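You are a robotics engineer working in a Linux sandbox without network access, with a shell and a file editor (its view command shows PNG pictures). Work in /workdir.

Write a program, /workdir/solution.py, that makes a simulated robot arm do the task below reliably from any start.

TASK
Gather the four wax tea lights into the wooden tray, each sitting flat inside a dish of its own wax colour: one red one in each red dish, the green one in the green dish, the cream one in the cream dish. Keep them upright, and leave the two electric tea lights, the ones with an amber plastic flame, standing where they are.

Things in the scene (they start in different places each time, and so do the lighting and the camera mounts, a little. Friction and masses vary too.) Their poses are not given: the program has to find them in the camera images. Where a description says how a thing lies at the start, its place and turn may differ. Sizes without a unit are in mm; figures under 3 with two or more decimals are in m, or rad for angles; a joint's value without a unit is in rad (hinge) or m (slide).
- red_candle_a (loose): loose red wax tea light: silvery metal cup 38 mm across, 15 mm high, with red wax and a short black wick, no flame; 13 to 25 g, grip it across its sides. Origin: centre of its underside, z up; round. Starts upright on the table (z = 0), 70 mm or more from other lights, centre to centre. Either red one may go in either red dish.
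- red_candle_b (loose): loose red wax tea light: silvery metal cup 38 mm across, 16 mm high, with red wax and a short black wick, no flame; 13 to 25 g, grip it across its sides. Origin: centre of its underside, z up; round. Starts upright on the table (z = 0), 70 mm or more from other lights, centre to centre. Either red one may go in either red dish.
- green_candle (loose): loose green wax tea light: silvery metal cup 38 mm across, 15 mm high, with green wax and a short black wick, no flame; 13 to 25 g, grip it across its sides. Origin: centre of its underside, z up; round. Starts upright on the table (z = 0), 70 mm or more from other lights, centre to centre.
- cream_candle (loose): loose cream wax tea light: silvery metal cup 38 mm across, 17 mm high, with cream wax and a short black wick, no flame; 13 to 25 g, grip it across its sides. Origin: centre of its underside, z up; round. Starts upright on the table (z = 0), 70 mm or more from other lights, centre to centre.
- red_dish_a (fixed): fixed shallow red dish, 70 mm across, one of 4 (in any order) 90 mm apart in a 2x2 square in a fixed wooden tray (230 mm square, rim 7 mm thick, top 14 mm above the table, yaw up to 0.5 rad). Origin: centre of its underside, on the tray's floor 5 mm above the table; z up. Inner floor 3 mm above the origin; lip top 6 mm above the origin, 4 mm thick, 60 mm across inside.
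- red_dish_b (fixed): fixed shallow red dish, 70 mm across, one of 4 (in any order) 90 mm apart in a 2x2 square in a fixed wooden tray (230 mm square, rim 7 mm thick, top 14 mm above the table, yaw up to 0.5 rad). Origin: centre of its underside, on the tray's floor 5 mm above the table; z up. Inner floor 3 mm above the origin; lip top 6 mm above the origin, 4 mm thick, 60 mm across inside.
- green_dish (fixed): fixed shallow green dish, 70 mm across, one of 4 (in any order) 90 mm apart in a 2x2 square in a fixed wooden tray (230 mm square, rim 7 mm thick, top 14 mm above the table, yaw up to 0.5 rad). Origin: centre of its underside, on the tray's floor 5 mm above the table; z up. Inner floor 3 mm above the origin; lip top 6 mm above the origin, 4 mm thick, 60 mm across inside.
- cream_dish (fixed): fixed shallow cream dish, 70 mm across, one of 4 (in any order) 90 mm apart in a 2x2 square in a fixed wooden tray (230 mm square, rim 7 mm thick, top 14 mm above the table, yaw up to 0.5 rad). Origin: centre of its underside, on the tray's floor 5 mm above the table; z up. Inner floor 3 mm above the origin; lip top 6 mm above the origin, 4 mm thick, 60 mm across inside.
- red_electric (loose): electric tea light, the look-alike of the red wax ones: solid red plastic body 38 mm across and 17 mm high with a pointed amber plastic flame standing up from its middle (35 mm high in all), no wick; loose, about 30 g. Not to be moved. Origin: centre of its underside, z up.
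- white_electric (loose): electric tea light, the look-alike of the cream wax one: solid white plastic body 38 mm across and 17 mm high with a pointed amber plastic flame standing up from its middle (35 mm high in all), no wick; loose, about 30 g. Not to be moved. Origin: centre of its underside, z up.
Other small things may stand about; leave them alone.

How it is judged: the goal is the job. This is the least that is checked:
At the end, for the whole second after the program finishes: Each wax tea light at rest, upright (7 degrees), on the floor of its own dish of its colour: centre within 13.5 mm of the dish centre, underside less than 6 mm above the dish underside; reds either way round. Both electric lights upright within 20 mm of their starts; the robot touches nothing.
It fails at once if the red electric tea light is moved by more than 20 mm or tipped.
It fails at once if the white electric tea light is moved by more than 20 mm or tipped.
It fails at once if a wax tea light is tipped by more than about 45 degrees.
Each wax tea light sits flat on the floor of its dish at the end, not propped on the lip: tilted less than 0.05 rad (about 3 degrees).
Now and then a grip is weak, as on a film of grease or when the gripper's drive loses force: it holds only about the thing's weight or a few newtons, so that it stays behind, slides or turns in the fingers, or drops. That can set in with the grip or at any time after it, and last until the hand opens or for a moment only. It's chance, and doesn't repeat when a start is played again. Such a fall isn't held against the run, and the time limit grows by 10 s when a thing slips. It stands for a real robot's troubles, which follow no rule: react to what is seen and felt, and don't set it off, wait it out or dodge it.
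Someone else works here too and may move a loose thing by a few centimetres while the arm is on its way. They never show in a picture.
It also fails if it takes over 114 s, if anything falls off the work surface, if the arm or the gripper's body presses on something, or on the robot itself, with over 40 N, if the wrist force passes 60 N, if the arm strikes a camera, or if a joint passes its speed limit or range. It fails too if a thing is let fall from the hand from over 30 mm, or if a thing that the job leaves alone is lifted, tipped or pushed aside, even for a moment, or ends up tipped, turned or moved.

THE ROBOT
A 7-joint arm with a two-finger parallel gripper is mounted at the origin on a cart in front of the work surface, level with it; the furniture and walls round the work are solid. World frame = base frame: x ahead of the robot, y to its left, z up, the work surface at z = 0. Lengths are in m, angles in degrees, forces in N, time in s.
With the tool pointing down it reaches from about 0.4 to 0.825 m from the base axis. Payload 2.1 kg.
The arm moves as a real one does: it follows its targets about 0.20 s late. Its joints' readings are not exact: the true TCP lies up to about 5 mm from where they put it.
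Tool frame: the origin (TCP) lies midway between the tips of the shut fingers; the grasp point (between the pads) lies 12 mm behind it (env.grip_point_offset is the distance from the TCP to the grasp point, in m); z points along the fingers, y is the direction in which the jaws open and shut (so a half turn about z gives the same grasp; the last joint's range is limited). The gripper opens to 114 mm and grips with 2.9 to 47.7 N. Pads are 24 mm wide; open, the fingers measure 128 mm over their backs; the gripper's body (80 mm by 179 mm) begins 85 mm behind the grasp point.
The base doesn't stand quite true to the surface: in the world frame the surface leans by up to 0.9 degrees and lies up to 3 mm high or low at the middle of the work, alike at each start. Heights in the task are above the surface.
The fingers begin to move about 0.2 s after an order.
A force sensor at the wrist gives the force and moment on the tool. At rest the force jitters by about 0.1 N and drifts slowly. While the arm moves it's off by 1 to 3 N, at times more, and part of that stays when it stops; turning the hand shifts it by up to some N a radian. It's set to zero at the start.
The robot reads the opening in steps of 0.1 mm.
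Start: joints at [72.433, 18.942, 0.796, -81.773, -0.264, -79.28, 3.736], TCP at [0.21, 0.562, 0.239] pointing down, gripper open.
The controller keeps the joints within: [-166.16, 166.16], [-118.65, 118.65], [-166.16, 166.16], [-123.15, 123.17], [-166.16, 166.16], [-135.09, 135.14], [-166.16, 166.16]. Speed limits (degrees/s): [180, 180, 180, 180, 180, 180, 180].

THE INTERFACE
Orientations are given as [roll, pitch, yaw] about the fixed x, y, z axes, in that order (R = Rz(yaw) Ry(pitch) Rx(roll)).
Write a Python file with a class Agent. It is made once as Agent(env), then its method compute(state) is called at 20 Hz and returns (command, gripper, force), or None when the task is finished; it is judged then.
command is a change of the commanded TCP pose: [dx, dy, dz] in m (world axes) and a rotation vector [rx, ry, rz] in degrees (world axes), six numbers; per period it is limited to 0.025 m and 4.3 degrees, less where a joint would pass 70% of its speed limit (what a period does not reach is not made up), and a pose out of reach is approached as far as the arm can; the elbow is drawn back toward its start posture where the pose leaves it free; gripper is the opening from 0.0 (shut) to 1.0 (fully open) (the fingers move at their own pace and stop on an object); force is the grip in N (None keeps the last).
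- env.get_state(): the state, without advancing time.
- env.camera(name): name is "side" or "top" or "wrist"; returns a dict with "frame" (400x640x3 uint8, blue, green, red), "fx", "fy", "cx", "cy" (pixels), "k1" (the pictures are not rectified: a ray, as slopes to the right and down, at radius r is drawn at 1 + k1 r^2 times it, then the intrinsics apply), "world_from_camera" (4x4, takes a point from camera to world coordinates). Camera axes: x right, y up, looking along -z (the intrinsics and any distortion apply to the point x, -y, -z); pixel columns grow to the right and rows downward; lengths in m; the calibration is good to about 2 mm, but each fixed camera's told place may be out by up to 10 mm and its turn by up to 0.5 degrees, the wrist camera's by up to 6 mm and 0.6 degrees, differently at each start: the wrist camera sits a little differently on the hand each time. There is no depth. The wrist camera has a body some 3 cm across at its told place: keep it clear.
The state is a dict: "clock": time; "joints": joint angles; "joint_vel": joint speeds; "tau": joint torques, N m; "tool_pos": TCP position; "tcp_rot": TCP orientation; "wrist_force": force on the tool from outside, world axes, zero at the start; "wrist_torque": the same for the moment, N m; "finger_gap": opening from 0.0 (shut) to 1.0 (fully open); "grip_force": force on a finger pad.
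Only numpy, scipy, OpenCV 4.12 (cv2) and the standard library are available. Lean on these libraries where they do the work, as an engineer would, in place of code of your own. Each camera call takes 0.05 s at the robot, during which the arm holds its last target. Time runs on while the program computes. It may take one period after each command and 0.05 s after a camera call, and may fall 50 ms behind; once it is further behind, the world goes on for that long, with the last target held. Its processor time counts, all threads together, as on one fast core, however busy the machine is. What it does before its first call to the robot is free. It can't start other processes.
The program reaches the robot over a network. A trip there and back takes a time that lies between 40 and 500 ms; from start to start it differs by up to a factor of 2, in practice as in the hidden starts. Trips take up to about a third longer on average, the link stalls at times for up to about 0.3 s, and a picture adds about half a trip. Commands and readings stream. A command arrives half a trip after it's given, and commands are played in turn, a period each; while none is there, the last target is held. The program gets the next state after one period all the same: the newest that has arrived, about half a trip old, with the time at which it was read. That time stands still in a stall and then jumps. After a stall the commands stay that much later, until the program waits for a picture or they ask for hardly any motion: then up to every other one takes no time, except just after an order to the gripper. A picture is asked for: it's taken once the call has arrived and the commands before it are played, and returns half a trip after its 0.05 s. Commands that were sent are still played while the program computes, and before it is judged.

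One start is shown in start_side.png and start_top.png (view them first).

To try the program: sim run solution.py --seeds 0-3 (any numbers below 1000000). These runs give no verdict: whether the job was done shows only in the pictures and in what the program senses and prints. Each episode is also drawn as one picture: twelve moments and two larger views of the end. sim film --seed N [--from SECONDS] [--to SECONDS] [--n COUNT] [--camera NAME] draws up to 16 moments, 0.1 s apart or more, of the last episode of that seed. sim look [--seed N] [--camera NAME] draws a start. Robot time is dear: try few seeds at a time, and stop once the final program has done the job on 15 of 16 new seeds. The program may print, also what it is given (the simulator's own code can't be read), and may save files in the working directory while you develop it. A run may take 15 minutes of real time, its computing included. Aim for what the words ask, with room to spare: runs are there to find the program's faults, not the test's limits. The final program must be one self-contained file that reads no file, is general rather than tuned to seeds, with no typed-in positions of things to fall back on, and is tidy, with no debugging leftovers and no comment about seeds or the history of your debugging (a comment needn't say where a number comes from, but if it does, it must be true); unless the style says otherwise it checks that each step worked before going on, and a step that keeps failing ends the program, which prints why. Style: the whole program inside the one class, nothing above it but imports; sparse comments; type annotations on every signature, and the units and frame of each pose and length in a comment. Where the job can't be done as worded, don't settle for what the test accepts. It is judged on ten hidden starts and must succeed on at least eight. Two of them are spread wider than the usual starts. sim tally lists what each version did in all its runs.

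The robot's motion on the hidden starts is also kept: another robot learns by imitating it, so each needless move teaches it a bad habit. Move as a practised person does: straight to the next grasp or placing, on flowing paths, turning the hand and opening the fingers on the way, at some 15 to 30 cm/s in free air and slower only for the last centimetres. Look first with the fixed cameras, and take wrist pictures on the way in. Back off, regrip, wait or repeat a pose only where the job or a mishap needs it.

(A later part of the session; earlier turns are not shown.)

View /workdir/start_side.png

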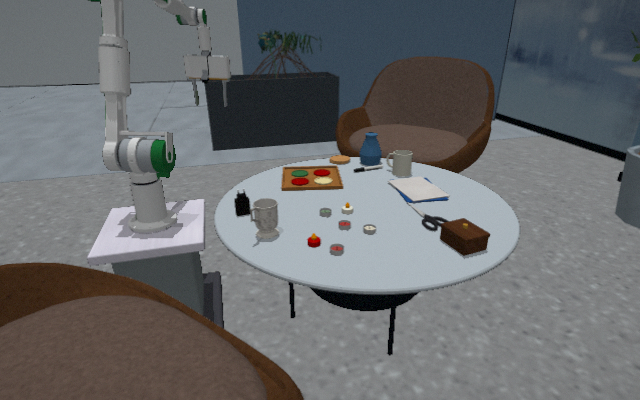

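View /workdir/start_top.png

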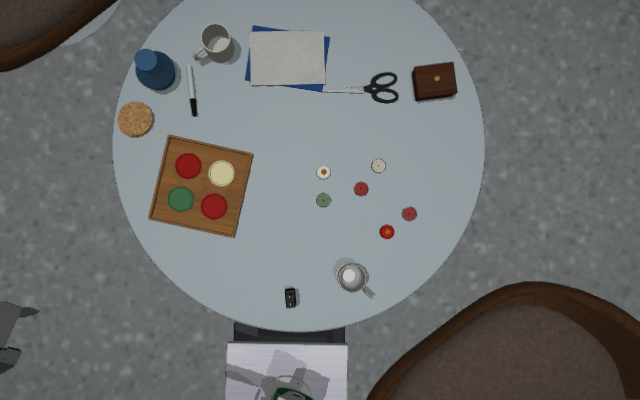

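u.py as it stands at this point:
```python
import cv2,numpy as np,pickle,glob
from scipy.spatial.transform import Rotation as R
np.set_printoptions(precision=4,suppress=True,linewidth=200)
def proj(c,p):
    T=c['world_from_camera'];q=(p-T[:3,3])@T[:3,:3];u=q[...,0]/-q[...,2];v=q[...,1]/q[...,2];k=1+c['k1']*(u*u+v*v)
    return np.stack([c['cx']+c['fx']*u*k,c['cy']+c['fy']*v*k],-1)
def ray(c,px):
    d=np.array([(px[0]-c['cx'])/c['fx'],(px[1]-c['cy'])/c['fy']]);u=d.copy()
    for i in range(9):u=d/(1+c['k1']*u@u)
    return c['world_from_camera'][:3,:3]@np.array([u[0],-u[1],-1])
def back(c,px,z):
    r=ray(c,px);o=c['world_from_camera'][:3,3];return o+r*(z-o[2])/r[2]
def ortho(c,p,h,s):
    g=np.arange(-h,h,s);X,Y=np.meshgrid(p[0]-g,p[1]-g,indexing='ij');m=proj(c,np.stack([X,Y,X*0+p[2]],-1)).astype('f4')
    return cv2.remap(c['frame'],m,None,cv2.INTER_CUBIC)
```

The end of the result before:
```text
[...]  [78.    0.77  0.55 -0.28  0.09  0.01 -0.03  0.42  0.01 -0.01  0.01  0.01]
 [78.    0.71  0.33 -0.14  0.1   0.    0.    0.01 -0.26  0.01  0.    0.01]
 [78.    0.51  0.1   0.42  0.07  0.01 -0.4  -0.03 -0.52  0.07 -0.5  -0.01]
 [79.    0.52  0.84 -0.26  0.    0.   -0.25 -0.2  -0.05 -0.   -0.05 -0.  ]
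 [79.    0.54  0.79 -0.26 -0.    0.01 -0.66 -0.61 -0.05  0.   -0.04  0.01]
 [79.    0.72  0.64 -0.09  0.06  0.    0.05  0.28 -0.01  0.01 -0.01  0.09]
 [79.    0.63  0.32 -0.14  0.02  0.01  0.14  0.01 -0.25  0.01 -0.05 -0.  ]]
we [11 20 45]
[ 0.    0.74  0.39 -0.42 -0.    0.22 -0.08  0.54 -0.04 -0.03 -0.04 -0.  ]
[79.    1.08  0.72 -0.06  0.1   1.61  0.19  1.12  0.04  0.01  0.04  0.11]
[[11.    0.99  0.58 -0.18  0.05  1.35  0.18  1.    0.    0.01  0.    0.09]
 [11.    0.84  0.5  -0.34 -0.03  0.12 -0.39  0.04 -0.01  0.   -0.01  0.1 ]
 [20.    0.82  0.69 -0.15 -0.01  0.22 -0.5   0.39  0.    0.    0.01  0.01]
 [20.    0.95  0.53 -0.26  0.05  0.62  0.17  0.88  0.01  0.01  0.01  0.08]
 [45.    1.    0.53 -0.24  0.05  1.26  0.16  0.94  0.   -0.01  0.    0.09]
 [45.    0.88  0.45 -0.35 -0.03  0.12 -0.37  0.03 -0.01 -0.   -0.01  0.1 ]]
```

```bash
cd /workdir; cat > solution.py <<'E'
from collections.abc import Callable, Generator
from typing import Any

import cv2
import numpy as np
from scipy import ndimage
from scipy.optimize import approx_fprime, least_squares, linear_sum_assignment
from scipy.signal.windows import tukey
from scipy.spatial import cKDTree
from scipy.spatial.transform import Rotation


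class Agent:
    """Puts each wax tea light into a dish of its colour.

    Lengths are in m, angles in rad, forces in N and times in s. Points (xy, xyz) are in the
    world frame unless noted, and heights are above the table. A pose is [x, y, z, yaw] of the
    TCP in the world frame, fingers down. Pixels are (column, row).
    """

    Step = Generator[None, None, Any]  # yields once per control period
    View = dict[str, Any]

    PERIOD = 0.05
    SPEED = 0.28  # m/s in free air
    TURN_RATE = 1.0  # rad/s
    MAX_TRIES = 5

    KINDS = ("red", "red", "green", "cream", "red electric", "white electric")
    WAX_COUNT = 4
    FACE_HEIGHT = np.array([0.0135, 0.0135, 0.013, 0.015, 0.017, 0.017])  # above the underside
    LIGHT_RADIUS = 0.0185  # of the visible face
    # Weights on blue, green, red that fall sharply at the edge of the wax or of the dish.
    WAX_EDGE = {"red": (0, -0.6, 1), "green": (0, 1, -0.5), "cream": (0, 0.5, 0.5)}
    DISH_EDGE = {"red": (0, -1.5, 1), "green": (0, 1.5, -1), "cream": (1, 0.5, -0.5)}
    DISH_XY = 0.045 * np.array([[1, 1], [-1, 1], [-1, -1], [1, -1]])  # tray frame
    DISH_RADIUS = 0.035
    DISH_FLOOR = 0.008
    DISH_LIP = 0.011
    TRAY_HALF = 0.115
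    SEATED = 0.009  # furthest a light may sit from the middle of its dish

    STROKE = 0.114
    OPEN_GAP = 0.062
    RELEASE_GAP = 0.048
    GRIP_FORCE = 12.0
    TIP_FRONT = 0.0135  # tool x of the fingertips' front edge
    GRIP_HEIGHT = 0.006  # fingertips above the underside of the light
    HOVER = 0.052  # fingertips clear the flames
    CRUISE = 0.068
    LOOKOUT = 0.16  # fingertips clear tall things

    # The filter's state. Camera errors are a shift and a rotation vector in the camera's frame;
    # ARM is the world shift and camera-frame turn from joint errors in the latest wrist picture.
    TOP, WRIST, ARM = slice(0, 6), slice(6, 12), slice(12, 18)
    TABLE = slice(18, 21)  # z under the tray, slope along x, slope along y
    TRAY = slice(21, 24)  # x, y, yaw
    LIGHTS = slice(24, 36)  # x, y of each of KINDS
    SIGMA = np.repeat([0.006, 0.005, 0.004, 0.006, 0.0008, 0.0015, 0.006, 0.01, 0.1],
                      [3, 3, 3, 3, 3, 3, 1, 2, 15])

    def __init__(self, env: Any) -> None:
        cv2.setNumThreads(1)
        self.env = env
        self.state = env.get_state()
        self.goal = self.read_pose()  # pose at the end of the plan
        self.plan = np.zeros((0, 4))  # pose changes, one per coming period
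        self.gap = self.STROKE
        self.x = np.zeros(len(self.SIGMA))
        self.cov = np.diag(self.SIGMA ** 2)
        self.support = np.zeros(len(self.KINDS))  # height of each light's underside
        self.lost: set[int] = set()
        self.dish_kinds: list[str] = []
        self.tall = np.zeros((0, 2))  # xy of things that could meet the gripper's body
        self.job = self.run()

    def compute(self, state: dict[str, Any]) -> tuple[list[float], float, float] | None:
        self.state = state
        try:
            next(self.job)
        except StopIteration:
            return None
        except RuntimeError as reason:
            print(f"Stopped: {reason}")
            return None
        dx, dy, dz, dyaw = self.plan[0] if len(self.plan) else np.zeros(4)
        self.plan = self.plan[1:]
        return [dx, dy, dz, 0.0, 0.0, np.degrees(dyaw)], self.gap / self.STROKE, self.GRIP_FORCE

    # The job

    def run(self) -> Step:
        self.survey()
        tries = np.zeros(self.WAX_COUNT, int)
        while waiting := [i for i in range(self.WAX_COUNT) if self.seat(i) is None]:
            light = min(waiting, key=lambda i: np.linalg.norm(self.light_xy(i) - self.goal[:2]))
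            tries[light] += 1
            if tries[light] > self.MAX_TRIES:
                yield from self.rise(self.CRUISE)
                raise RuntimeError(f"the {self.KINDS[light]} light failed {self.MAX_TRIES} times")
            if (yield from self.approach(light)) and (yield from self.grasp(light)):
                yield from self.place(light)
            if light in self.lost:
                yield from self.search(light)
        yield from self.follow()
        print("All four wax lights were seen seated in their dishes.")

    def approach(self, light: int) -> Step:
        """Hover over the light; true once a wrist picture shows it between the fingers."""
        self.gap = self.OPEN_GAP
        from_afar = self.goal[2] > self.table_z(self.goal[:2]) + self.LOOKOUT + 0.02
        self.travel(self.grasp_pose(light, self.HOVER))
        if from_afar:
            # A picture while passing the tray gives the baseline for the table's height.
            ahead = self.goal[:2] - np.cumsum(self.plan[::-1, :2], axis=0)
            over_tray = np.argmin(np.linalg.norm(ahead - self.x[self.TRAY][:2], axis=1))
            yield from self.follow(leave=max(int(over_tray), 15))
            self.observe(self.picture("wrist"))
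            self.stroke(self.grasp_pose(light, self.HOVER) - self.goal,
                        max(len(self.plan) * self.PERIOD, 0.5))
        for _ in range(4):
            yield from self.follow()
            if light not in self.observe(self.picture("wrist")):
                print(f"The {self.KINDS[light]} light is not under the hand.")
                self.lost.add(light)
                return False
            if np.linalg.norm(self.light_xy(light) - self.goal[:2]) < 0.008:
                return True
            print(f"The {self.KINDS[light]} light has moved.")
            self.travel(self.grasp_pose(light, self.HOVER))
        return False

    def grasp(self, light: int) -> Step:
        """Go down and close; true if the light is between the pads."""
        xy = self.light_xy(light) - self.x[self.ARM][:2]
        z = self.table_z(xy) - self.x[self.ARM][2] + self.support[light] + self.GRIP_HEIGHT
        rest = self.state["wrist_force"][2]
        self.stroke(np.r_[xy - self.goal[:2], 0, 0], 0.4)
        self.stroke(np.array([0, 0, z - self.goal[2], 0]), 0.8)
        yield from self.follow(stop=lambda: self.pressed(rest, 7.0))
        yield from self.wait(0.6, lambda: self.state["tool_pos"][2] < z + 0.003)
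        if self.pressed(rest, 7.0):
            print("The fingers met something on the way down.")
            yield from self.rise(self.HOVER)
            return False
        self.gap = 0.0
        yield from self.wait(1.2, lambda: self.state["grip_force"] > 0.6 * self.GRIP_FORCE)
        if not self.holding():
            print(f"The fingers missed the {self.KINDS[light]} light.")
            self.gap = self.OPEN_GAP
            yield from self.wait(0.4)
            yield from self.rise(self.HOVER)
            return False
        self.goal = self.read_pose()
        return True

    def place(self, light: int) -> Step:
        """Carry the light to a free dish of its colour, set it down and look at the result."""
        taken = {self.seat(i) for i in range(self.WAX_COUNT)}
        free = [self.dishes(self.x)[d] for d, kind in enumerate(self.dish_kinds)
                if kind == self.KINDS[light] and d not in taken]
        xy = min(free, key=lambda dish: np.linalg.norm(dish - self.goal[:2]))
        floor = self.table_z(xy) + self.DISH_FLOOR + self.GRIP_HEIGHT
        self.travel(np.r_[xy, self.table_z(xy) + self.HOVER, self.choose_yaw(xy, light)])
        self.stroke(np.array([0, 0, floor + 0.002 - self.goal[2], 0]), 0.9,
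                    delay=(len(self.plan) - 6) * self.PERIOD)
        yield from self.follow(leave=10, stop=lambda: not self.holding())
        rest = self.state["wrist_force"][2]
        if self.holding():
            self.stroke(np.array([0, 0, -0.006, 0]), 1.0, delay=0.3)
            yield from self.follow(stop=lambda: self.pressed(rest, 2.5) or not self.holding())
        if not self.holding():
            print(f"The {self.KINDS[light]} light slipped from the fingers.")
            self.relocate(light, self.state["tool_pos"][:2])
            self.lost.add(light)
            self.brake()
            return
        self.brake(periods=0)
        self.gap = self.RELEASE_GAP
        yield from self.wait(1.0, lambda: self.finger_gap() > self.RELEASE_GAP - 0.005)
        self.relocate(light, xy)
        self.stroke(np.array([0, 0, self.table_z(xy) + self.CRUISE - self.goal[2], 0]), 0.7)
        yield from self.wait(0.2)
        self.gap = self.OPEN_GAP
        yield from self.follow(leave=2)
        self.lost.add(light)
        self.observe(self.picture("wrist"))

    def search(self, light: int) -> Step:
        """Find a light that is not where it was expected, drawing back only as far as needed."""
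        for height, aside in ((self.CRUISE, 0.0), (self.LOOKOUT, 0.0), (self.LOOKOUT, 0.45)):
            turn = -aside * np.sign(self.goal[1])
            xy = self.turned(self.goal[:2], turn)
            self.travel(np.r_[xy, self.table_z(xy) + height, self.goal[3] + turn])
            yield from self.wait(0.15)
            self.gap = self.OPEN_GAP
            yield from self.follow()
            yield from self.wait(0.3)
            for camera in ("wrist", "top"):
                self.observe(self.picture(camera))
                if light not in self.lost:
                    return
        raise RuntimeError(f"the {self.KINDS[light]} light is nowhere to be seen upright")

    def seat(self, light: int) -> int | None:
        """The dish of its own colour in which the light sits, if any."""
        for dish, xy in enumerate(self.dishes(self.x)):
            near = np.linalg.norm(xy - self.light_xy(light)) < self.SEATED
            if near and self.dish_kinds[dish] == self.KINDS[light]:
                return dish
        return None

    # Motion

    def read_pose(self) -> np.ndarray:
        return np.r_[self.state["tool_pos"], np.radians(self.state["tcp_rot"][2])]

    def finger_gap(self) -> float:
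        return self.state["finger_gap"] * self.STROKE

    def holding(self) -> bool:
        return 0.033 < self.finger_gap() < 0.044

    def pressed(self, rest: float, limit: float) -> bool:
        return self.state["wrist_force"][2] - rest > limit

    def blend(self, steps: np.ndarray, delay: float) -> None:
        """Lay per-period pose changes over the plan, so that successive moves flow together."""
        start = max(round(delay / self.PERIOD), 0)
        self.plan = np.pad(self.plan, ((0, max(start + len(steps) - len(self.plan), 0)), (0, 0)))
        self.plan[start:start + len(steps)] += steps
        self.goal = self.goal + steps.sum(axis=0)

    def profile(self, duration: float) -> np.ndarray:
        """Share of a move made in each period, with smooth ramps."""
        speed = tukey(round(duration / self.PERIOD) + 1, min(0.9 / duration, 1.0))[1:-1]
        return speed / speed.sum()

    def stroke(self, change: np.ndarray, duration: float, delay: float = 0.0) -> None:
        self.blend(np.outer(self.profile(duration), change), delay)

    def travel(self, pose: np.ndarray) -> None:
        """Plan a move that lifts clear, crosses straight if it can, and sinks to the pose."""
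        start = self.goal
        change = pose - start
        distance = np.linalg.norm(change[:2])
        duration = 0.45 + max(np.linalg.norm(change[:3]) / self.SPEED,
                              abs(change[3]) / self.TURN_RATE)
        done = np.r_[0, np.cumsum(self.profile(duration))][:, None]
        line = start[:2] + done * change[:2]
        middle = (start[:2] + pose[:2]) / 2
        bulge = 4 * done * (1 - done) * middle / np.linalg.norm(middle)
        nearest = min(0.45, np.linalg.norm(line[[0, -1]], axis=1).min() - 0.01)
        paths = [line + bow * bulge for bow in np.arange(0, 0.25, 0.01)]
        paths = [p for p in paths if np.linalg.norm(p, axis=1).min() > nearest] or paths[-1:]
        margin = min(0.05, self.clearance(line[[0, -1]], self.tall) - 0.01)
        clear = [p for p in paths[:9] if self.clearance(p, self.tall) > margin]
        height = (self.CRUISE if distance > 0.08 else self.HOVER) if clear else self.LOOKOUT
        top = max(self.table_z(middle) + height, start[2], pose[2])

        lift, sink = top - start[2], top - pose[2]
        lift_time, sink_time = (0.45 + span / self.SPEED for span in (lift, sink))
        if not clear:
            delay, sink_delay = lift_time - 0.2, lift_time + duration - 0.4
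        else:
            delay = 0.2 if start[2] < self.table_z(start[:2]) + 0.04 else 0.0
            sink_time = duration if sink > 0.05 else max(sink_time, 0.6 * duration)
            sink_delay = delay + duration - sink_time
        track = np.c_[(clear or paths)[0], 0 * done, done * change[3]]
        self.stroke(np.array([0, 0, lift, 0]), lift_time)
        self.blend(np.diff(track, axis=0), delay)
        self.stroke(np.array([0, 0, -sink, 0]), sink_time, sink_delay)

    def brake(self, periods: int = 5) -> None:
        steps = self.plan[:periods]
        self.goal = self.goal - self.plan.sum(axis=0)
        self.plan = np.zeros((0, 4))
        self.blend(steps * np.linspace(1, 0, len(steps) + 2)[1:-1, None], 0.0)

    def rise(self, height: float) -> Step:
        self.brake(periods=0)
        self.stroke(np.array([0, 0, self.table_z(self.goal[:2]) + height - self.goal[2], 0]), 0.6)
        yield from self.follow()

    def follow(self, leave: int = 0, stop: Callable[[], bool] = lambda: False) -> Step:
        while len(self.plan) > leave and not stop():
            yield

    def wait(self, limit: float, until: Callable[[], bool] = lambda: False) -> Step:
        end = self.state["clock"] + limit
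        while self.state["clock"] < end and not until():
            yield

    def grasp_pose(self, light: int, height: float) -> np.ndarray:
        xy = self.light_xy(light)
        return np.r_[xy, self.table_z(xy) + height, self.choose_yaw(xy, light)]

    def choose_yaw(self, xy: np.ndarray, light: int) -> float:
        """The yaw nearest to facing outward that keeps the fingers and the body clear at xy."""
        others = np.delete(self.x[self.LIGHTS].reshape(-1, 2), light, axis=0)
        side = np.c_[np.full(24, self.TRAY_HALF), np.linspace(-1, 1, 24) * self.TRAY_HALF]
        tray = self.x[self.TRAY]
        rim = tray[:2] + np.vstack([self.turned(side, tray[2] + k * np.pi / 2) for k in range(4)])
        # Each entry: obstacles, half sizes along tool x and y, room wanted.
        hazards = ((others, (0.014, 0.038), 0.034), (rim, (0.014, 0.038), 0.014),
                   (self.tall, (0.04, 0.09), 0.02))
        outward = np.arctan2(xy[1], xy[0])

        def cost(yaw: float) -> float:
            total = 0.003 * abs(yaw - outward) + 0.002 * abs(yaw - self.goal[3])
            for points, half, room in hazards:
                beyond = np.abs(self.turned(points - xy, -yaw)) - half
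                gaps = np.linalg.norm(np.maximum(beyond, 0), axis=1)
                total += room - (gaps + np.minimum(beyond.max(axis=1), 0)).min(initial=room)
            return total

        return min(outward + np.radians(np.arange(-90, 91, 10)), key=cost)

    @staticmethod
    def clearance(path: np.ndarray, points: np.ndarray) -> float:
        return cKDTree(points).query(path)[0].min()

    @staticmethod
    def turned(xy: np.ndarray, angle: float) -> np.ndarray:
        return xy @ np.array([[np.cos(angle), np.sin(angle)], [-np.sin(angle), np.cos(angle)]])

    # Scene estimate: a Kalman filter over camera errors, table, tray and lights

    def light_xy(self, light: int) -> np.ndarray:
        return self.x[self.LIGHTS].reshape(-1, 2)[light].copy()

    def dishes(self, x: np.ndarray) -> np.ndarray:
        return x[self.TRAY][:2] + self.turned(self.DISH_XY, x[self.TRAY][2])

    def table_z(self, xy: np.ndarray, x: np.ndarray | None = None) -> float | np.ndarray:
        x = self.x if x is None else x
        return x[self.TABLE][0] + (xy - x[self.TRAY][:2]) @ x[self.TABLE][1:]

    def landmarks(self, x: np.ndarray) -> np.ndarray:
        """xyz of the middle of each light's face, then of each dish's lip."""
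        xy = np.vstack([x[self.LIGHTS].reshape(-1, 2), self.dishes(x)])
        heights = np.r_[self.support + self.FACE_HEIGHT, np.full(4, self.DISH_LIP)]
        return np.c_[xy, self.table_z(xy, x) + heights]

    def forget(self, entries: slice) -> None:
        self.cov[entries, :] = self.cov[:, entries] = 0
        self.cov[entries, entries] = np.diag(self.SIGMA[entries] ** 2)

    def relocate(self, light: int, xy: np.ndarray) -> None:
        entries = slice(self.LIGHTS.start + 2 * light, self.LIGHTS.start + 2 * light + 2)
        self.x[entries] = xy
        self.forget(entries)
        in_tray = self.turned(xy - self.x[self.TRAY][:2], -self.x[self.TRAY][2])
        self.support[light] = self.DISH_FLOOR if np.abs(in_tray).max() < self.TRAY_HALF else 0.0

    def fuse(self, predict: Callable[[np.ndarray], np.ndarray], measured: np.ndarray,
             noise: float) -> bool:
        """Fold in a measurement; false, changing nothing, if it contradicts the estimate."""
        slope = approx_fprime(self.x, predict, 1e-6)
        surprise = measured - predict(self.x)
        weight = np.linalg.inv(slope @ self.cov @ slope.T + noise ** 2 * np.eye(len(measured)))
        if surprise @ weight @ surprise > 25:
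            return False
        gain = self.cov @ slope.T @ weight
        self.x = self.x + gain @ surprise
        self.cov = self.cov - gain @ slope @ self.cov
        self.cov = (self.cov + self.cov.T) / 2
        return True

    def fuse_landmark(self, view: View, index: int, pixel: np.ndarray, noise: float) -> bool:
        return self.fuse(lambda x: self.project(view, self.landmarks(x)[index], x), pixel, noise)

    def survey(self) -> None:
        """Find the tray, the lights and tall things, and calibrate the wrist camera."""
        top = self.picture("top")
        lights, dishes = self.detect(top)
        dishes = dishes[:4]
        if sorted(kind for kind, _ in dishes) != sorted(self.KINDS[:self.WAX_COUNT]):
            raise RuntimeError("the four dishes were not found")
        centre = np.mean([xy for _, xy in dishes], axis=0)
        dishes.sort(key=lambda dish: np.arctan2(*(dish[1] - centre)[::-1]))
        self.dish_kinds = [kind for kind, _ in dishes]
        self.x[self.TRAY] = *centre, np.arctan2(*(dishes[0][1] - dishes[1][1])[::-1])
        for light, kind in enumerate(self.KINDS):
            spots = [xy for found, xy in lights if found == kind]
            rank = self.KINDS[:light].count(kind)
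            if len(spots) <= rank:
                raise RuntimeError(f"a {kind} light was not found")
            self.relocate(light, spots[rank])
        self.absorb(top, lights, dishes)
        self.tall = self.find_tall(top, self.picture("side"))
        self.calibrate_wrist(self.picture("wrist"))

    def observe(self, view: View) -> set[int]:
        if view["name"] == "wrist":
            self.x[self.ARM] = 0
            self.forget(self.ARM)
        return self.absorb(view, *self.detect(view))

    def absorb(self, view: View, lights: list[tuple[str, np.ndarray]],
               dishes: list[tuple[str, np.ndarray]]) -> set[int]:
        """Match detections to the known things and fuse them; returns the lights that were seen."""
        marks = self.landmarks(self.x)
        dish_sightings, light_sightings = [], []
        for kind, xy in dishes:
            misses = np.linalg.norm(self.dishes(self.x) - xy, axis=1)
            index = len(self.KINDS) + misses.argmin()
            pixel = self.refine(view, np.r_[xy, marks[index, 2]], self.DISH_RADIUS,
                                self.DISH_EDGE[kind])
            if pixel is not None and misses.min() < 0.04:
                dish_sightings.append((index, pixel))

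        reach = [0.4 if i in self.lost else 0.08 for i in range(len(self.KINDS))]
        cost = np.ones((len(self.KINDS), len(lights)))
        for i, j in np.ndindex(cost.shape):
            miss = np.linalg.norm(lights[j][1] - marks[i, :2])
            if miss < (reach[i] if lights[j][0] == self.KINDS[i] else 0.008):
                cost[i, j] = miss + 0.1 * (i in self.lost or lights[j][0] != self.KINDS[i])
        # A light left unmatched costs a little more than a match at the end of its reach.
        unmatched = np.where(np.eye(len(reach)), np.add(reach, 0.11), 9.0)
        for i, j in zip(*linear_sum_assignment(np.c_[cost, unmatched])):
            if j >= len(lights) or lights[j][0] != self.KINDS[i]:
                continue
            kind, xy = lights[j]
            point = np.r_[xy, marks[i, 2]]
            if kind not in self.WAX_EDGE:
                light_sightings.append((cost[i, j], i, self.project(view, point, self.x), 3.0))
            elif (pixel := self.refine(view, point, self.LIGHT_RADIUS,
                                       self.WAX_EDGE[kind])) is not None:
                light_sightings.append((cost[i, j], i, pixel, 0.5))

        for index, pixel in dish_sightings:
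            self.fuse_landmark(view, index, pixel, 0.5)
        for _, i, pixel, noise in sorted(light_sightings, key=lambda sighting: sighting[0]):
            if i in self.lost or not self.fuse_landmark(view, i, pixel, noise):
                self.relocate(i, self.unproject(view, pixel, marks[i, 2]))
                self.fuse_landmark(view, i, pixel, noise)
                self.lost.discard(i)
        return {sighting[1] for sighting in light_sightings}

    def calibrate_wrist(self, view: View) -> None:
        """Correct the camera's place on the hand from the open fingertips, the arm at rest."""
        tool = Rotation.from_euler("xyz", self.state["tcp_rot"], degrees=True)
        tcp, half_gap = self.state["tool_pos"], self.finger_gap() / 2
        along, across = np.arange(0.028, -0.012, -0.0002), np.arange(-0.014, 0.020, 0.0002)
        corners, pixels = [], []
        for side in (-1, 1):
            grid = np.stack(np.broadcast_arrays(along[:, None], side * (half_gap + across), 0), -1)
            patch = self.sample(view, tool.apply(grid.reshape(-1, 3)).reshape(grid.shape) + tcp)
            grey = cv2.GaussianBlur(patch.mean(axis=2), (0, 0), 1.5)
            labels, _ = ndimage.label(grey < cv2.threshold(
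                grey.astype(np.uint8), 0, 255, cv2.THRESH_OTSU)[0])
            finger = labels == np.bincount(labels[labels > 0], minlength=1).argmax()
            front = finger.any(axis=1).argmax()
            pad = finger[front + 25:front + 85]
            if front == 0 or not pad.size:
                raise RuntimeError("the wrist camera does not show the fingertips")
            inner = np.median(across[pad.argmax(axis=1)])
            seen = tcp + tool.apply([along[front], side * (half_gap + inner), 0])
            pixels.append(self.project(view, seen, self.x))
            corners.append(tcp + tool.apply([self.TIP_FRONT, side * half_gap, 0]))
        self.cov[self.ARM, self.ARM] = 0
        if not self.fuse(lambda x: self.project(view, np.array(corners), x).ravel(),
                         np.ravel(pixels), 0.4):
            print("The fingertips did not fit; the wrist camera is used as told.")

    # Cameras

    def picture(self, name: str) -> View:
        view = dict(self.env.camera(name), name=name)
        view["matrix"] = np.array([[view["fx"], 0, view["cx"]], [0, view["fy"], view["cy"]],
                                   [0, 0, 1]])
        view["distortion"] = np.array([view["k1"], 0, 0, 0])
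        small = view["frame"][::6, ::6].reshape(-1, 3).astype(np.float32)
        grey = small[small.min(axis=1) >= 0.8 * small.max(axis=1)]
        table = np.median(grey[grey.sum(axis=1) >= np.percentile(grey.sum(axis=1), 80)], axis=0)
        view["image"] = view["frame"] * (1 / table)  # the lit table reads about 1 in each colour
        return view

    def camera_pose(self, view: View, x: np.ndarray) -> tuple[np.ndarray, np.ndarray]:
        """Corrected camera axes (right, down, ahead) as world columns, and its xyz."""
        told = np.asarray(view["world_from_camera"])
        axes, origin = told[:3, :3] * [1, -1, -1], told[:3, 3]
        if view["name"] == "side":
            return axes, origin
        error = x[self.TOP] if view["name"] == "top" else x[self.WRIST]
        arm = x[self.ARM] * (view["name"] == "wrist")
        return axes @ cv2.Rodrigues(error[3:] + arm[3:])[0], origin + axes @ error[:3] + arm[:3]

    def project(self, view: View, xyz: np.ndarray, x: np.ndarray) -> np.ndarray:
        axes, origin = self.camera_pose(view, x)
        local = (xyz - origin) @ axes
        slopes = local[..., :2] / local[..., 2:]
        slopes = slopes * (1 + view["k1"] * (slopes ** 2).sum(axis=-1, keepdims=True))
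        return slopes * (view["fx"], view["fy"]) + (view["cx"], view["cy"])

    def unproject(self, view: View, pixel: np.ndarray, z: float) -> np.ndarray:
        axes, origin = self.camera_pose(view, self.x)
        slopes = cv2.undistortPoints(pixel.reshape(1, 1, 2), view["matrix"], view["distortion"])
        ray = axes @ np.r_[slopes.ravel(), 1]
        return (origin + ray * (z - origin[2]) / ray[2])[:2]

    def sample(self, view: View, xyz: np.ndarray) -> np.ndarray:
        """Colours, 0 to 255, at a 2-D array of points."""
        pixels = self.project(view, xyz, self.x).astype(np.float32)
        return cv2.remap(view["frame"], pixels, None, cv2.INTER_CUBIC).astype(np.float32)

    def detect(self, view: View) -> tuple[list[tuple[str, np.ndarray]], ...]:
        """Kind and rough xy of the lights and of the dishes in view, clearest first."""
        cell = 0.0015
        axes, origin = self.camera_pose(view, self.x)
        if view["name"] == "top":
            corner, size = np.array([0.15, -0.66]), (512, 880)
        else:
            corner, size = origin[:2] - 0.24, (320, 320)
        z = self.table_z(corner + cell * np.array(size) / 2) + 0.014
        to_ray = axes.T @ np.c_[[cell, 0, 0], [0, cell, 0], np.r_[corner, z] - origin]
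        maps = cv2.initUndistortRectifyMap(view["matrix"], view["distortion"], None,
                                           np.linalg.inv(to_ray), size, cv2.CV_32FC1)
        plan = cv2.remap(view["image"], *maps, cv2.INTER_CUBIC, borderMode=cv2.BORDER_REPLICATE)
        tone = cv2.log(0.94 * cv2.max(plan, 0) + 0.06)
        smooth = cv2.GaussianBlur(tone, (0, 0), 1.0)
        gx, gy = (cv2.Sobel(smooth, -1, dx, 1 - dx, scale=1 / 8) for dx in (1, 0))
        xx, yy, xy = (cv2.transform(p, np.ones((1, 3))) for p in (gx * gx, gy * gy, gx * gy))
        energy = xx + yy + 0.015 ** 2
        amber = np.minimum(tone[..., 1], tone[..., 2]) - tone[..., 0]
        flame = cv2.GaussianBlur(amber, (0, 0), 1.3) - cv2.blur(amber, (19, 19))
        offsets = cell * np.mgrid[-32:33, -32:33]
        radii, angles = np.hypot(*offsets), np.arctan2(*offsets)

        def circles(radius: float, bonus: float | np.ndarray) -> list[tuple[np.ndarray, ...]]:
            """Places ringed by edges that face them: xy and the colours round about."""
            ring = np.exp(-0.5 * ((radii - radius) / (0.08 * radius)) ** 2)
            ring /= ring.sum()
            score = (cv2.filter2D((xx - yy) / energy, -1, ring * np.cos(2 * angles))
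                     + cv2.filter2D(2 * xy / energy, -1, ring * np.sin(2 * angles)) + bonus)
            peaks = (score > 0.55) & (score == cv2.dilate(score, np.ones((13, 13))))
            cells = sorted(np.argwhere(peaks[32:-32, 32:-32]) + 32, key=lambda c: -score[*c])
            return [(corner + cell * np.array([c, r]), tone[r - 32:r + 33, c - 32:c + 33])
                    for r, c in cells]

        lights, dishes = [], []
        for place, colours in circles(self.LIGHT_RADIUS, np.clip(2 * flame, 0, 0.25)):
            kind = self.light_kind(colours, radii)
            apart = all(np.linalg.norm(place - other) > 0.03 for _, other in lights)
            if kind and apart and 0.3 < np.linalg.norm(place) < 0.87:
                lights.append((kind, place))
        for place, colours in circles(self.DISH_RADIUS, 0.0):
            blue, green, red = np.median(colours[(radii > 0.022) & (radii < 0.03)], axis=0)
            wood = np.median(colours[(radii > 0.04) & (radii < 0.048)], axis=0)
            if wood[2] - wood[0] > 0.25:
                kind = "red" if red - green > 0.25 else "green" if green - red > 0.12 else "cream"
                dishes.append((kind, place))
        return lights, dishes

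    @staticmethod
    def light_kind(colours: np.ndarray, radii: np.ndarray) -> str | None:
        """Name a round thing from log colours relative to the table, at given radii from it."""
        blue, green, red = np.median(colours[(radii > 0.009) & (radii < 0.014)], axis=0)
        around = np.median(colours[(radii > 0.027) & (radii < 0.046), 1])
        core = colours[radii < 0.007]
        amber = np.percentile(core[:, 1:].min(axis=1) - core[:, 0], 85)
        flame = amber - (min(green, red) - blue) > 0.13
        if red - green > 0.25:
            return None if green - blue > 0.27 else "red electric" if flame else "red"
        if green - red > 0.045 and green - blue > 0.045:
            return "green"
        if green < max(around - 0.25, -0.9) or abs(red - blue) > 0.35:
            return None
        wick = green - core[:, 1].min() > 0.1
        return "white electric" if flame else "cream" if wick else None

    def refine(self, view: View, xyz: np.ndarray, radius: float,
               weights: tuple[float, ...]) -> np.ndarray | None:
        """Pixel of the middle of a level disc near xyz, or None unless most of its edge shows."""
        angles = np.linspace(0, 2 * np.pi, 48, endpoint=False)
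        spokes = np.c_[np.cos(angles), np.sin(angles), 0 * angles]
        radii = radius + np.arange(-0.007, 0.007, 0.0002)
        level = self.sample(view, xyz + spokes[:, None] * radii[:, None]) @ weights
        slope = ndimage.gaussian_filter1d(level, 3, axis=1, order=1)
        edge = radii[slope.argmin(axis=1)] - radius
        basis = np.c_[spokes[:, :2], np.ones(48)]
        fit = least_squares(lambda p: basis @ p - edge, np.zeros(3), lambda p: basis,
                            loss="cauchy", f_scale=0.0007, xtol=1e-3)
        if np.mean(np.abs(fit.fun) < 0.0015) < 0.7 or abs(fit.x[2]) > 0.003:
            return None
        return self.project(view, xyz + np.r_[fit.x[:2], 0], self.x)

    def find_tall(self, top: View, side: View) -> np.ndarray:
        """xy where a column up to the gripper's body is ringed by edges in both fixed views."""
        grid = np.moveaxis(np.mgrid[0.2:0.95:0.008, -0.6:0.6:0.008], 0, -1)
        solid = np.ones(grid.shape[:2], bool)
        for view in (top, side):
            edges = cv2.Canny(cv2.convertScaleAbs(view["image"], alpha=180), 40, 90)
            filled = cv2.morphologyEx(edges, cv2.MORPH_CLOSE, np.ones((11, 11)))
            for height in (0.03, 0.05, 0.07):
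                pixels = self.project(view, np.dstack([grid, np.full(solid.shape, height)]), self.x)
                solid &= cv2.remap(filled, pixels.astype(np.float32), None, cv2.INTER_NEAREST) > 0
        points = grid[ndimage.binary_opening(solid, np.ones((3, 3)))]
        in_tray = self.turned(points - self.x[self.TRAY][:2], -self.x[self.TRAY][2])
        to_light = cKDTree(self.x[self.LIGHTS].reshape(-1, 2)).query(points)[0]
        return points[(np.abs(in_tray).max(axis=1) > self.TRAY_HALF + 0.02) & (to_light > 0.05)]
E
cat > off.py <<'E'
from u import *
import time,sys
from solution import Agent
class Env:
    def __init__(s,P): s.P=P; s.i=0
    def get_state(s): return s.P[0][2]
    def camera(s,n):
        p=s.P[s.i]; s.i+=1; assert p[0]==n,(p[0],n); return p[1]
def replay(P,verbose=True):
    e=Env(P); a=Agent(e); a.state=P[2][2]
    of=a.fuse_landmark
    def fl(v,i,px,n):
        r=px-a.project(v,a.landmarks(a.x)[i],a.x); ok=of(v,i,px,n); rec.append((v,i,px)); 
        if verbose: print('   ',i,r.round(2),ok,end='')
        return ok
    rec=[];a.fuse_landmark=fl
    t=time.process_time(); a.survey(); print('\nsurvey',time.process_time()-t,a.dish_kinds,a.x[6:12],len(a.tall))
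    while e.i<len(P):
        n=P[e.i][0]
        if n=='side': e.i+=1; continue
        t=time.process_time(); s=a.observe(a.picture(n)); print('\n',n,round(time.process_time()-t,3),s,a.x[18:21],np.sqrt(np.diag(a.cov))[18:21],a.x[12:15])
    return a
if __name__=='__main__':
    P,L=pickle.load(open(glob.glob('d/probe*')[0],'rb')); a=replay(P); print(a.x)
E
python3 off.py
```

```text
    6 [ 0.05 -0.48] True    7 [-0.34  0.09] True    8 [0.22 0.16] True    9 [ 0.3  -0.08] True    0 [-0.54 -0.63] True    1 [ 0.17 -0.14] True    2 [ 0.87 -0.76] True    3 [-0.44  1.24] True    4 [-0.12 -0.12] True    5 [-0.11 -0.04] True
survey 0.19820640000000012 ['cream', 'red', 'red', 'green'] [-0.0003  0.0009 -0.0024 -0.0005  0.0003  0.0081] 125

 wrist 0.043 set() [-0.0014 -0.     -0.0005] [0.0056 0.01   0.01  ] [0. 0. 0.]
    7 [ 8.01 -6.91] True    9 [1.39 0.56] True    8 [-0.52  0.07] True
 wrist 0.054 set() [-0.0056  0.0001 -0.0014] [0.002  0.0097 0.009 ] [-0.0001  0.0001  0.0001]
    9 [ 0.32 -0.18] True    8 [-0.37  0.1 ] True    7 [-0.07  0.08] True    6 [0.36 0.16] True
 wrist 0.061 set() [-0.006  -0.0003 -0.0033] [0.0015 0.0088 0.0084] [-0.      0.      0.0001]
    9 [0.62 0.63] True    8 [-0.32  0.17] True    7 [-0.21  0.19] True    0 [-0.45 -2.53] True
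 wrist 0.058 {np.int64(0)} [-0.0064 -0.0006 -0.0037] [0.0012 0.0082 0.0078] [0.0002 0.     0.    ]
    4 [ 2.06 -1.06] True    2 [ 1.41 -0.3 ] True    1 [ 0.87 -0.34] True    3 [ 0.19 -0.1 ] True    0 [1.54 1.7 ] True    5 [2.91 3.45] True
 wrist 0.062 {np.int64(0), np.int64(1), np.int64(2), np.int64(3), np.int64(4), np.int64(5)} [-0.0068 -0.0028 -0.0008] [0.0011 0.0074 0.006 ] [0.0003 0.0004 0.0001]
    4 [0.27 0.82] True    0 [0.81 0.61] True    3 [ 0.23 -0.21] True    2 [-0.1   0.06] True    1 [-0.07 -0.03] True    5 [-0.95  3.3 ] True
 wrist 0.063 {np.int64(0), np.int64(1), np.int64(2), np.int64(3), np.int64(4), np.int64(5)} [-0.0069 -0.0035 -0.0002] [0.0011 0.0072 0.0058] [0.0002 0.0002 0.0001]
    4 [ 0.59 -0.07] True    3 [0.32 0.21] True    5 [-1.41  1.5 ] True    1 [ 0.01 -0.08] True    0 [0.01 0.21] True    2 [ 0.06 -0.05] True
 wrist 0.063 {np.int64(0), np.int64(1), np.int64(2), np.int64(3), np.int64(4), np.int64(5)} [-0.0069 -0.0037 -0.0001] [0.0011 0.0071 0.0057] [ 0.0001  0.0001 -0.    ]
    4 [-1.02  1.5 ] True    3 [ 0.36 -0.14] True    1 [ 0.13 -0.13] True    0 [-0.14  0.2 ] True    2 [ 0.14 -0.06] True    5 [-4.3 -1.6] True
 wrist 0.062 {np.int64(0), np.int64(1), np.int64(2), np.int64(3), np.int64(4), np.int64(5)} [-0.0069 -0.0036 -0.0001] [0.0011 0.007  0.0056] [ 0.      0.0001 -0.0001]
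    4 [-0.93  1.  ] True    5 [0.32 1.31] True    3 [ 0.29 -0.35] True    1 [ 0.05 -0.1 ] True    0 [0.27 0.21] True    2 [ 0.09 -0.09] True
 wrist 0.067 {np.int64(0), np.int64(1), np.int64(2), np.int64(3), np.int64(4), np.int64(5)} [-0.0069 -0.0039 -0.0001] [0.001  0.0069 0.0054] [-0.      0.0001  0.    ]
    4 [ 0.9  -0.87] True    3 [-0.05 -0.07] True    1 [0.09 0.04] True    2 [0.05 0.03] True    0 [0.09 0.16] True
 wrist 0.064 {np.int64(0), np.int64(1), np.int64(2), np.int64(3), np.int64(4)} [-0.0069 -0.0039 -0.0001] [0.001  0.0069 0.0053] [-0.      0.0001  0.    ]
    6 [ 0.02 -0.02] True    7 [-0.01 -0.11] True    8 [ 0.01 -0.11] True    9 [ 0.16 -0.04] True    0 [0.09 0.1 ] True    1 [-0.11  0.08] True    2 [-0.04 -0.05] True
 top 0.128 {np.int64(0), np.int64(1), np.int64(2)} [-0.0069 -0.0038 -0.0002] [0.001  0.0067 0.005 ] [-0.      0.0001  0.    ]
[ 0.0024 -0.0036 -0.005   0.0036  0.0025 -0.004   0.0013  0.001  -0.002  -0.0006 -0.0074  0.0113 -0.      0.0001  0.     -0.     -0.0001  0.0001 -0.0069 -0.0038 -0.0002  0.5028  0.1575  2.7191
  0.6338 -0.0107  0.4989 -0.2718  0.5503 -0.3128  0.6224 -0.2106  0.5771 -0.127   0.4606 -0.1397]
```

```bash
cd /workdir; cat > wrap.txt <<'E'

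import pickle, time
Base = Agent
class Agent(Base):
    TOUCH = False
    def __init__(s, env):
        s.pics=[]; s.log=[]; s.ev=[]; s.name=f'/workdir/d/run{time.time():.2f}.pkl'
        Base.__init__(s, env)
    def picture(s,n):
        a=s.state; v=Base.picture(s,n)
        s.pics.append((n,{k:v[k] for k in ('frame','fx','fy','cx','cy','k1','world_from_camera')},a,dict(x=s.x.copy(),cov=s.cov.copy(),lost=set(s.lost),support=s.support.copy()))); return v
    def observe(s,v):
        r=Base.observe(s,v); print(f"  t={s.state['clock']:.2f} {v['name']} saw",sorted(map(int,r)),(s.x[18:21]*1000).round(1)); return r
    def grasp(s,i):
        off=s.light_xy(i)-s.goal[:2]; r=yield from Base.grasp(s,i)
        print(f"  t={s.state['clock']:.2f} grasp {i} {r} off",(off*1000).round(1),'h %.1f gap %.1f'%((s.state['tool_pos'][2]-s.table_z(s.goal[:2]))*1000,s.finger_gap()*1000),'xyerr',((s.state['tool_pos'][:2]-s.light_xy(i))*1000).round(1)); return r
    def place(s,i):
        yield from Base.place(s,i)
        print(f"  t={s.state['clock']:.2f} place {i} dist %.1f"%(np.linalg.norm(s.dishes(s.x)-s.light_xy(i),axis=1).min()*1000), s.lost)
    def run(s):
        yield from Base.run(s)
        if s.TOUCH:
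            for xy in (s.first[np.argmin(s.first[:,1])], s.first[np.argmax(s.first[:,1])]):
                s.travel(np.r_[xy,s.table_z(xy)+s.HOVER,s.choose_yaw(xy,0)]); yield from s.follow()
                s.stroke(np.array([0,0,0.005-s.HOVER,0]),.8); yield from s.follow(); yield from s.wait(.5)
                rest=s.state['wrist_force'][2]; s.blend(np.tile([0,0,-.0002,0],(60,1)),0)
                yield from s.follow(stop=lambda:s.pressed(rest,1.5))
                print('TOUCH',xy.round(2),'%.1f'%((s.state['tool_pos'][2]-s.table_z(xy))*1000),'z %.1f'%(s.state['tool_pos'][2]*1000))
                yield from s.rise(s.HOVER)
    def survey(s):
        Base.survey(s); s.first=s.x[24:32].reshape(-1,2).copy(); print('  wrist',(s.x[6:9]*1000).round(1),'tall',len(s.tall))
    def compute(s,st):
        c=Base.compute(s,st); s.log.append((st,c,s.goal-s.plan.sum(0)))
        if c is None: pickle.dump((s.pics,s.log,s.x),open(s.name,'wb')); print(s.name)
        return c
E
cat solution.py wrap.txt | sed 's/TOUCH = False/TOUCH = True/' > dev.py; sim run dev.py --seeds 11,70
```

```text
seed 11: ran (42.72 s, 0.13 s of it while the program computed)
  peaks (forces smoothed over 0.04 s; joint_speed as a share of its limit): {'wrist_N': 18.58, 'joint_speed': 0.21}
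  printed:
      wrist [-1.8 -5.6 -2.7] tall 224
      t=2.86 wrist saw [1] [-0.9  1.2  8.3]
      t=3.73 wrist saw [1, 2, 5] [-3.2  8.1  9.9]
      t=5.28 grasp 1 True off [-1.7  0.2] h 4.5 gap 37.4 xyerr [-0.8 -0.9]
      t=8.68 wrist saw [1, 4, 5] [-3.8  8.8  8.3]
      t=8.68 place 1 dist 3.5 set()
      t=10.44 wrist saw [2, 3] [-3.8  7.6  6.1]
      t=12.00 grasp 2 True off [-1.6  0.6] h 6.1 gap 37.3 xyerr [-1.3 -0. ]
      t=16.26 wrist saw [1, 2, 4] [-4.   6.2  7.9]
      t=16.26 place 2 dist 2.7 set()
      t=18.22 wrist saw [0, 3] [-3.9  6.6  8.4]
      t=19.83 grasp 0 True off [-1.2 -0.4] h 6.8 gap 37.1 xyerr [-0.7 -0.9]
      t=24.38 wrist saw [0, 1] [-3.9  7.   9. ]
      t=24.38 place 0 dist 1.4 set()
      t=26.84 wrist saw [3] [-3.9  6.5  8.1]
      t=28.42 grasp 3 True off [-0.3  0.3] h 7.3 gap 37.6 xyerr [-1.3 -1.2]
      t=33.17 wrist saw [0, 3] [-4.1  5.8  8.2]
      t=33.17 place 3 dist 1.4 set()
    All four wax lights were seen seated in their dishes.
    TOUCH [ 0.46 -0.39] 7.2 z -1.5
    TOUCH [ 0.52 -0.12] 4.3 z -1.8
    /workdir/d/run1799222430.65.pkl
seed 70: ran (50.58 s, 0.24 s of it while the program computed)
  peaks (forces smoothed over 0.04 s; joint_speed as a share of its limit): {'wrist_N': 12.36, 'joint_speed': 0.24}; upsets: ['red_candle_a was moved 34 mm at 21.7 s']
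  printed:
      wrist [ 4.8 -1.6  3.3] tall 172
      t=2.62 wrist saw [] [-3.9 -0.3 -0.6]
      t=4.61 wrist saw [2, 3, 5] [-4.4  1.1  2.8]
      t=6.12 grasp 3 True off [ 0.  -0.5] h 6.0 gap 37.4 xyerr [ 0.3 -1.4]
      t=10.28 wrist saw [] [-5.   1.3  1.9]
      t=10.28 place 3 dist 0.3 {3}
      t=11.20 wrist saw [] [-5.4  4.1  1.2]
      t=11.20 top saw [0, 1, 2, 4, 5] [-5.4  3.9  1.1]
      t=12.67 wrist saw [3] [-5.4  4.4  0.9]
      t=14.88 wrist saw [2, 5] [-5.4  4.6  0.8]
      t=16.52 grasp 2 True off [-0.2  0. ] h 6.1 gap 37.4 xyerr [-0.1 -0.1]
      t=20.43 wrist saw [2] [-5.6  4.5  0.2]
      t=20.43 place 2 dist 1.4 set()
      t=22.50 wrist saw [1, 4] [-5.5  5.2 -0.6]
    The red light has moved.
      t=23.14 wrist saw [1, 4] [-5.5  5.2 -0.6]
      t=24.85 grasp 1 True off [-0.  -0.1] h 4.8 gap 37.4 xyerr [-0.4  0.1]
      t=29.56 wrist saw [1] [-5.5  5.2 -0.6]
      t=29.56 place 1 dist 1.1 set()
      t=32.58 wrist saw [0] [-5.5  5.4 -1.9]
      t=34.80 grasp 0 True off [-0.5  0.8] h 6.5 gap 36.8 xyerr [-0.   0.1]
      t=39.11 wrist saw [0, 1, 2, 3] [-5.8  4.6 -2. ]
      t=39.11 place 0 dist 4.9 set()
    All four wax lights were seen seated in their dishes.
    TOUCH [ 0.47 -0.41] 3.9 z -1.0
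    TOUCH [ 0.47 -0.05] 3.4 z -2.2
    /workdir/d/run1799222430.07.pkl
seed 11 drawn, picture: /workdir/pics/film_3_11.png
seed 70 drawn, picture: /workdir/pics/film_3_70.png
2 run
```

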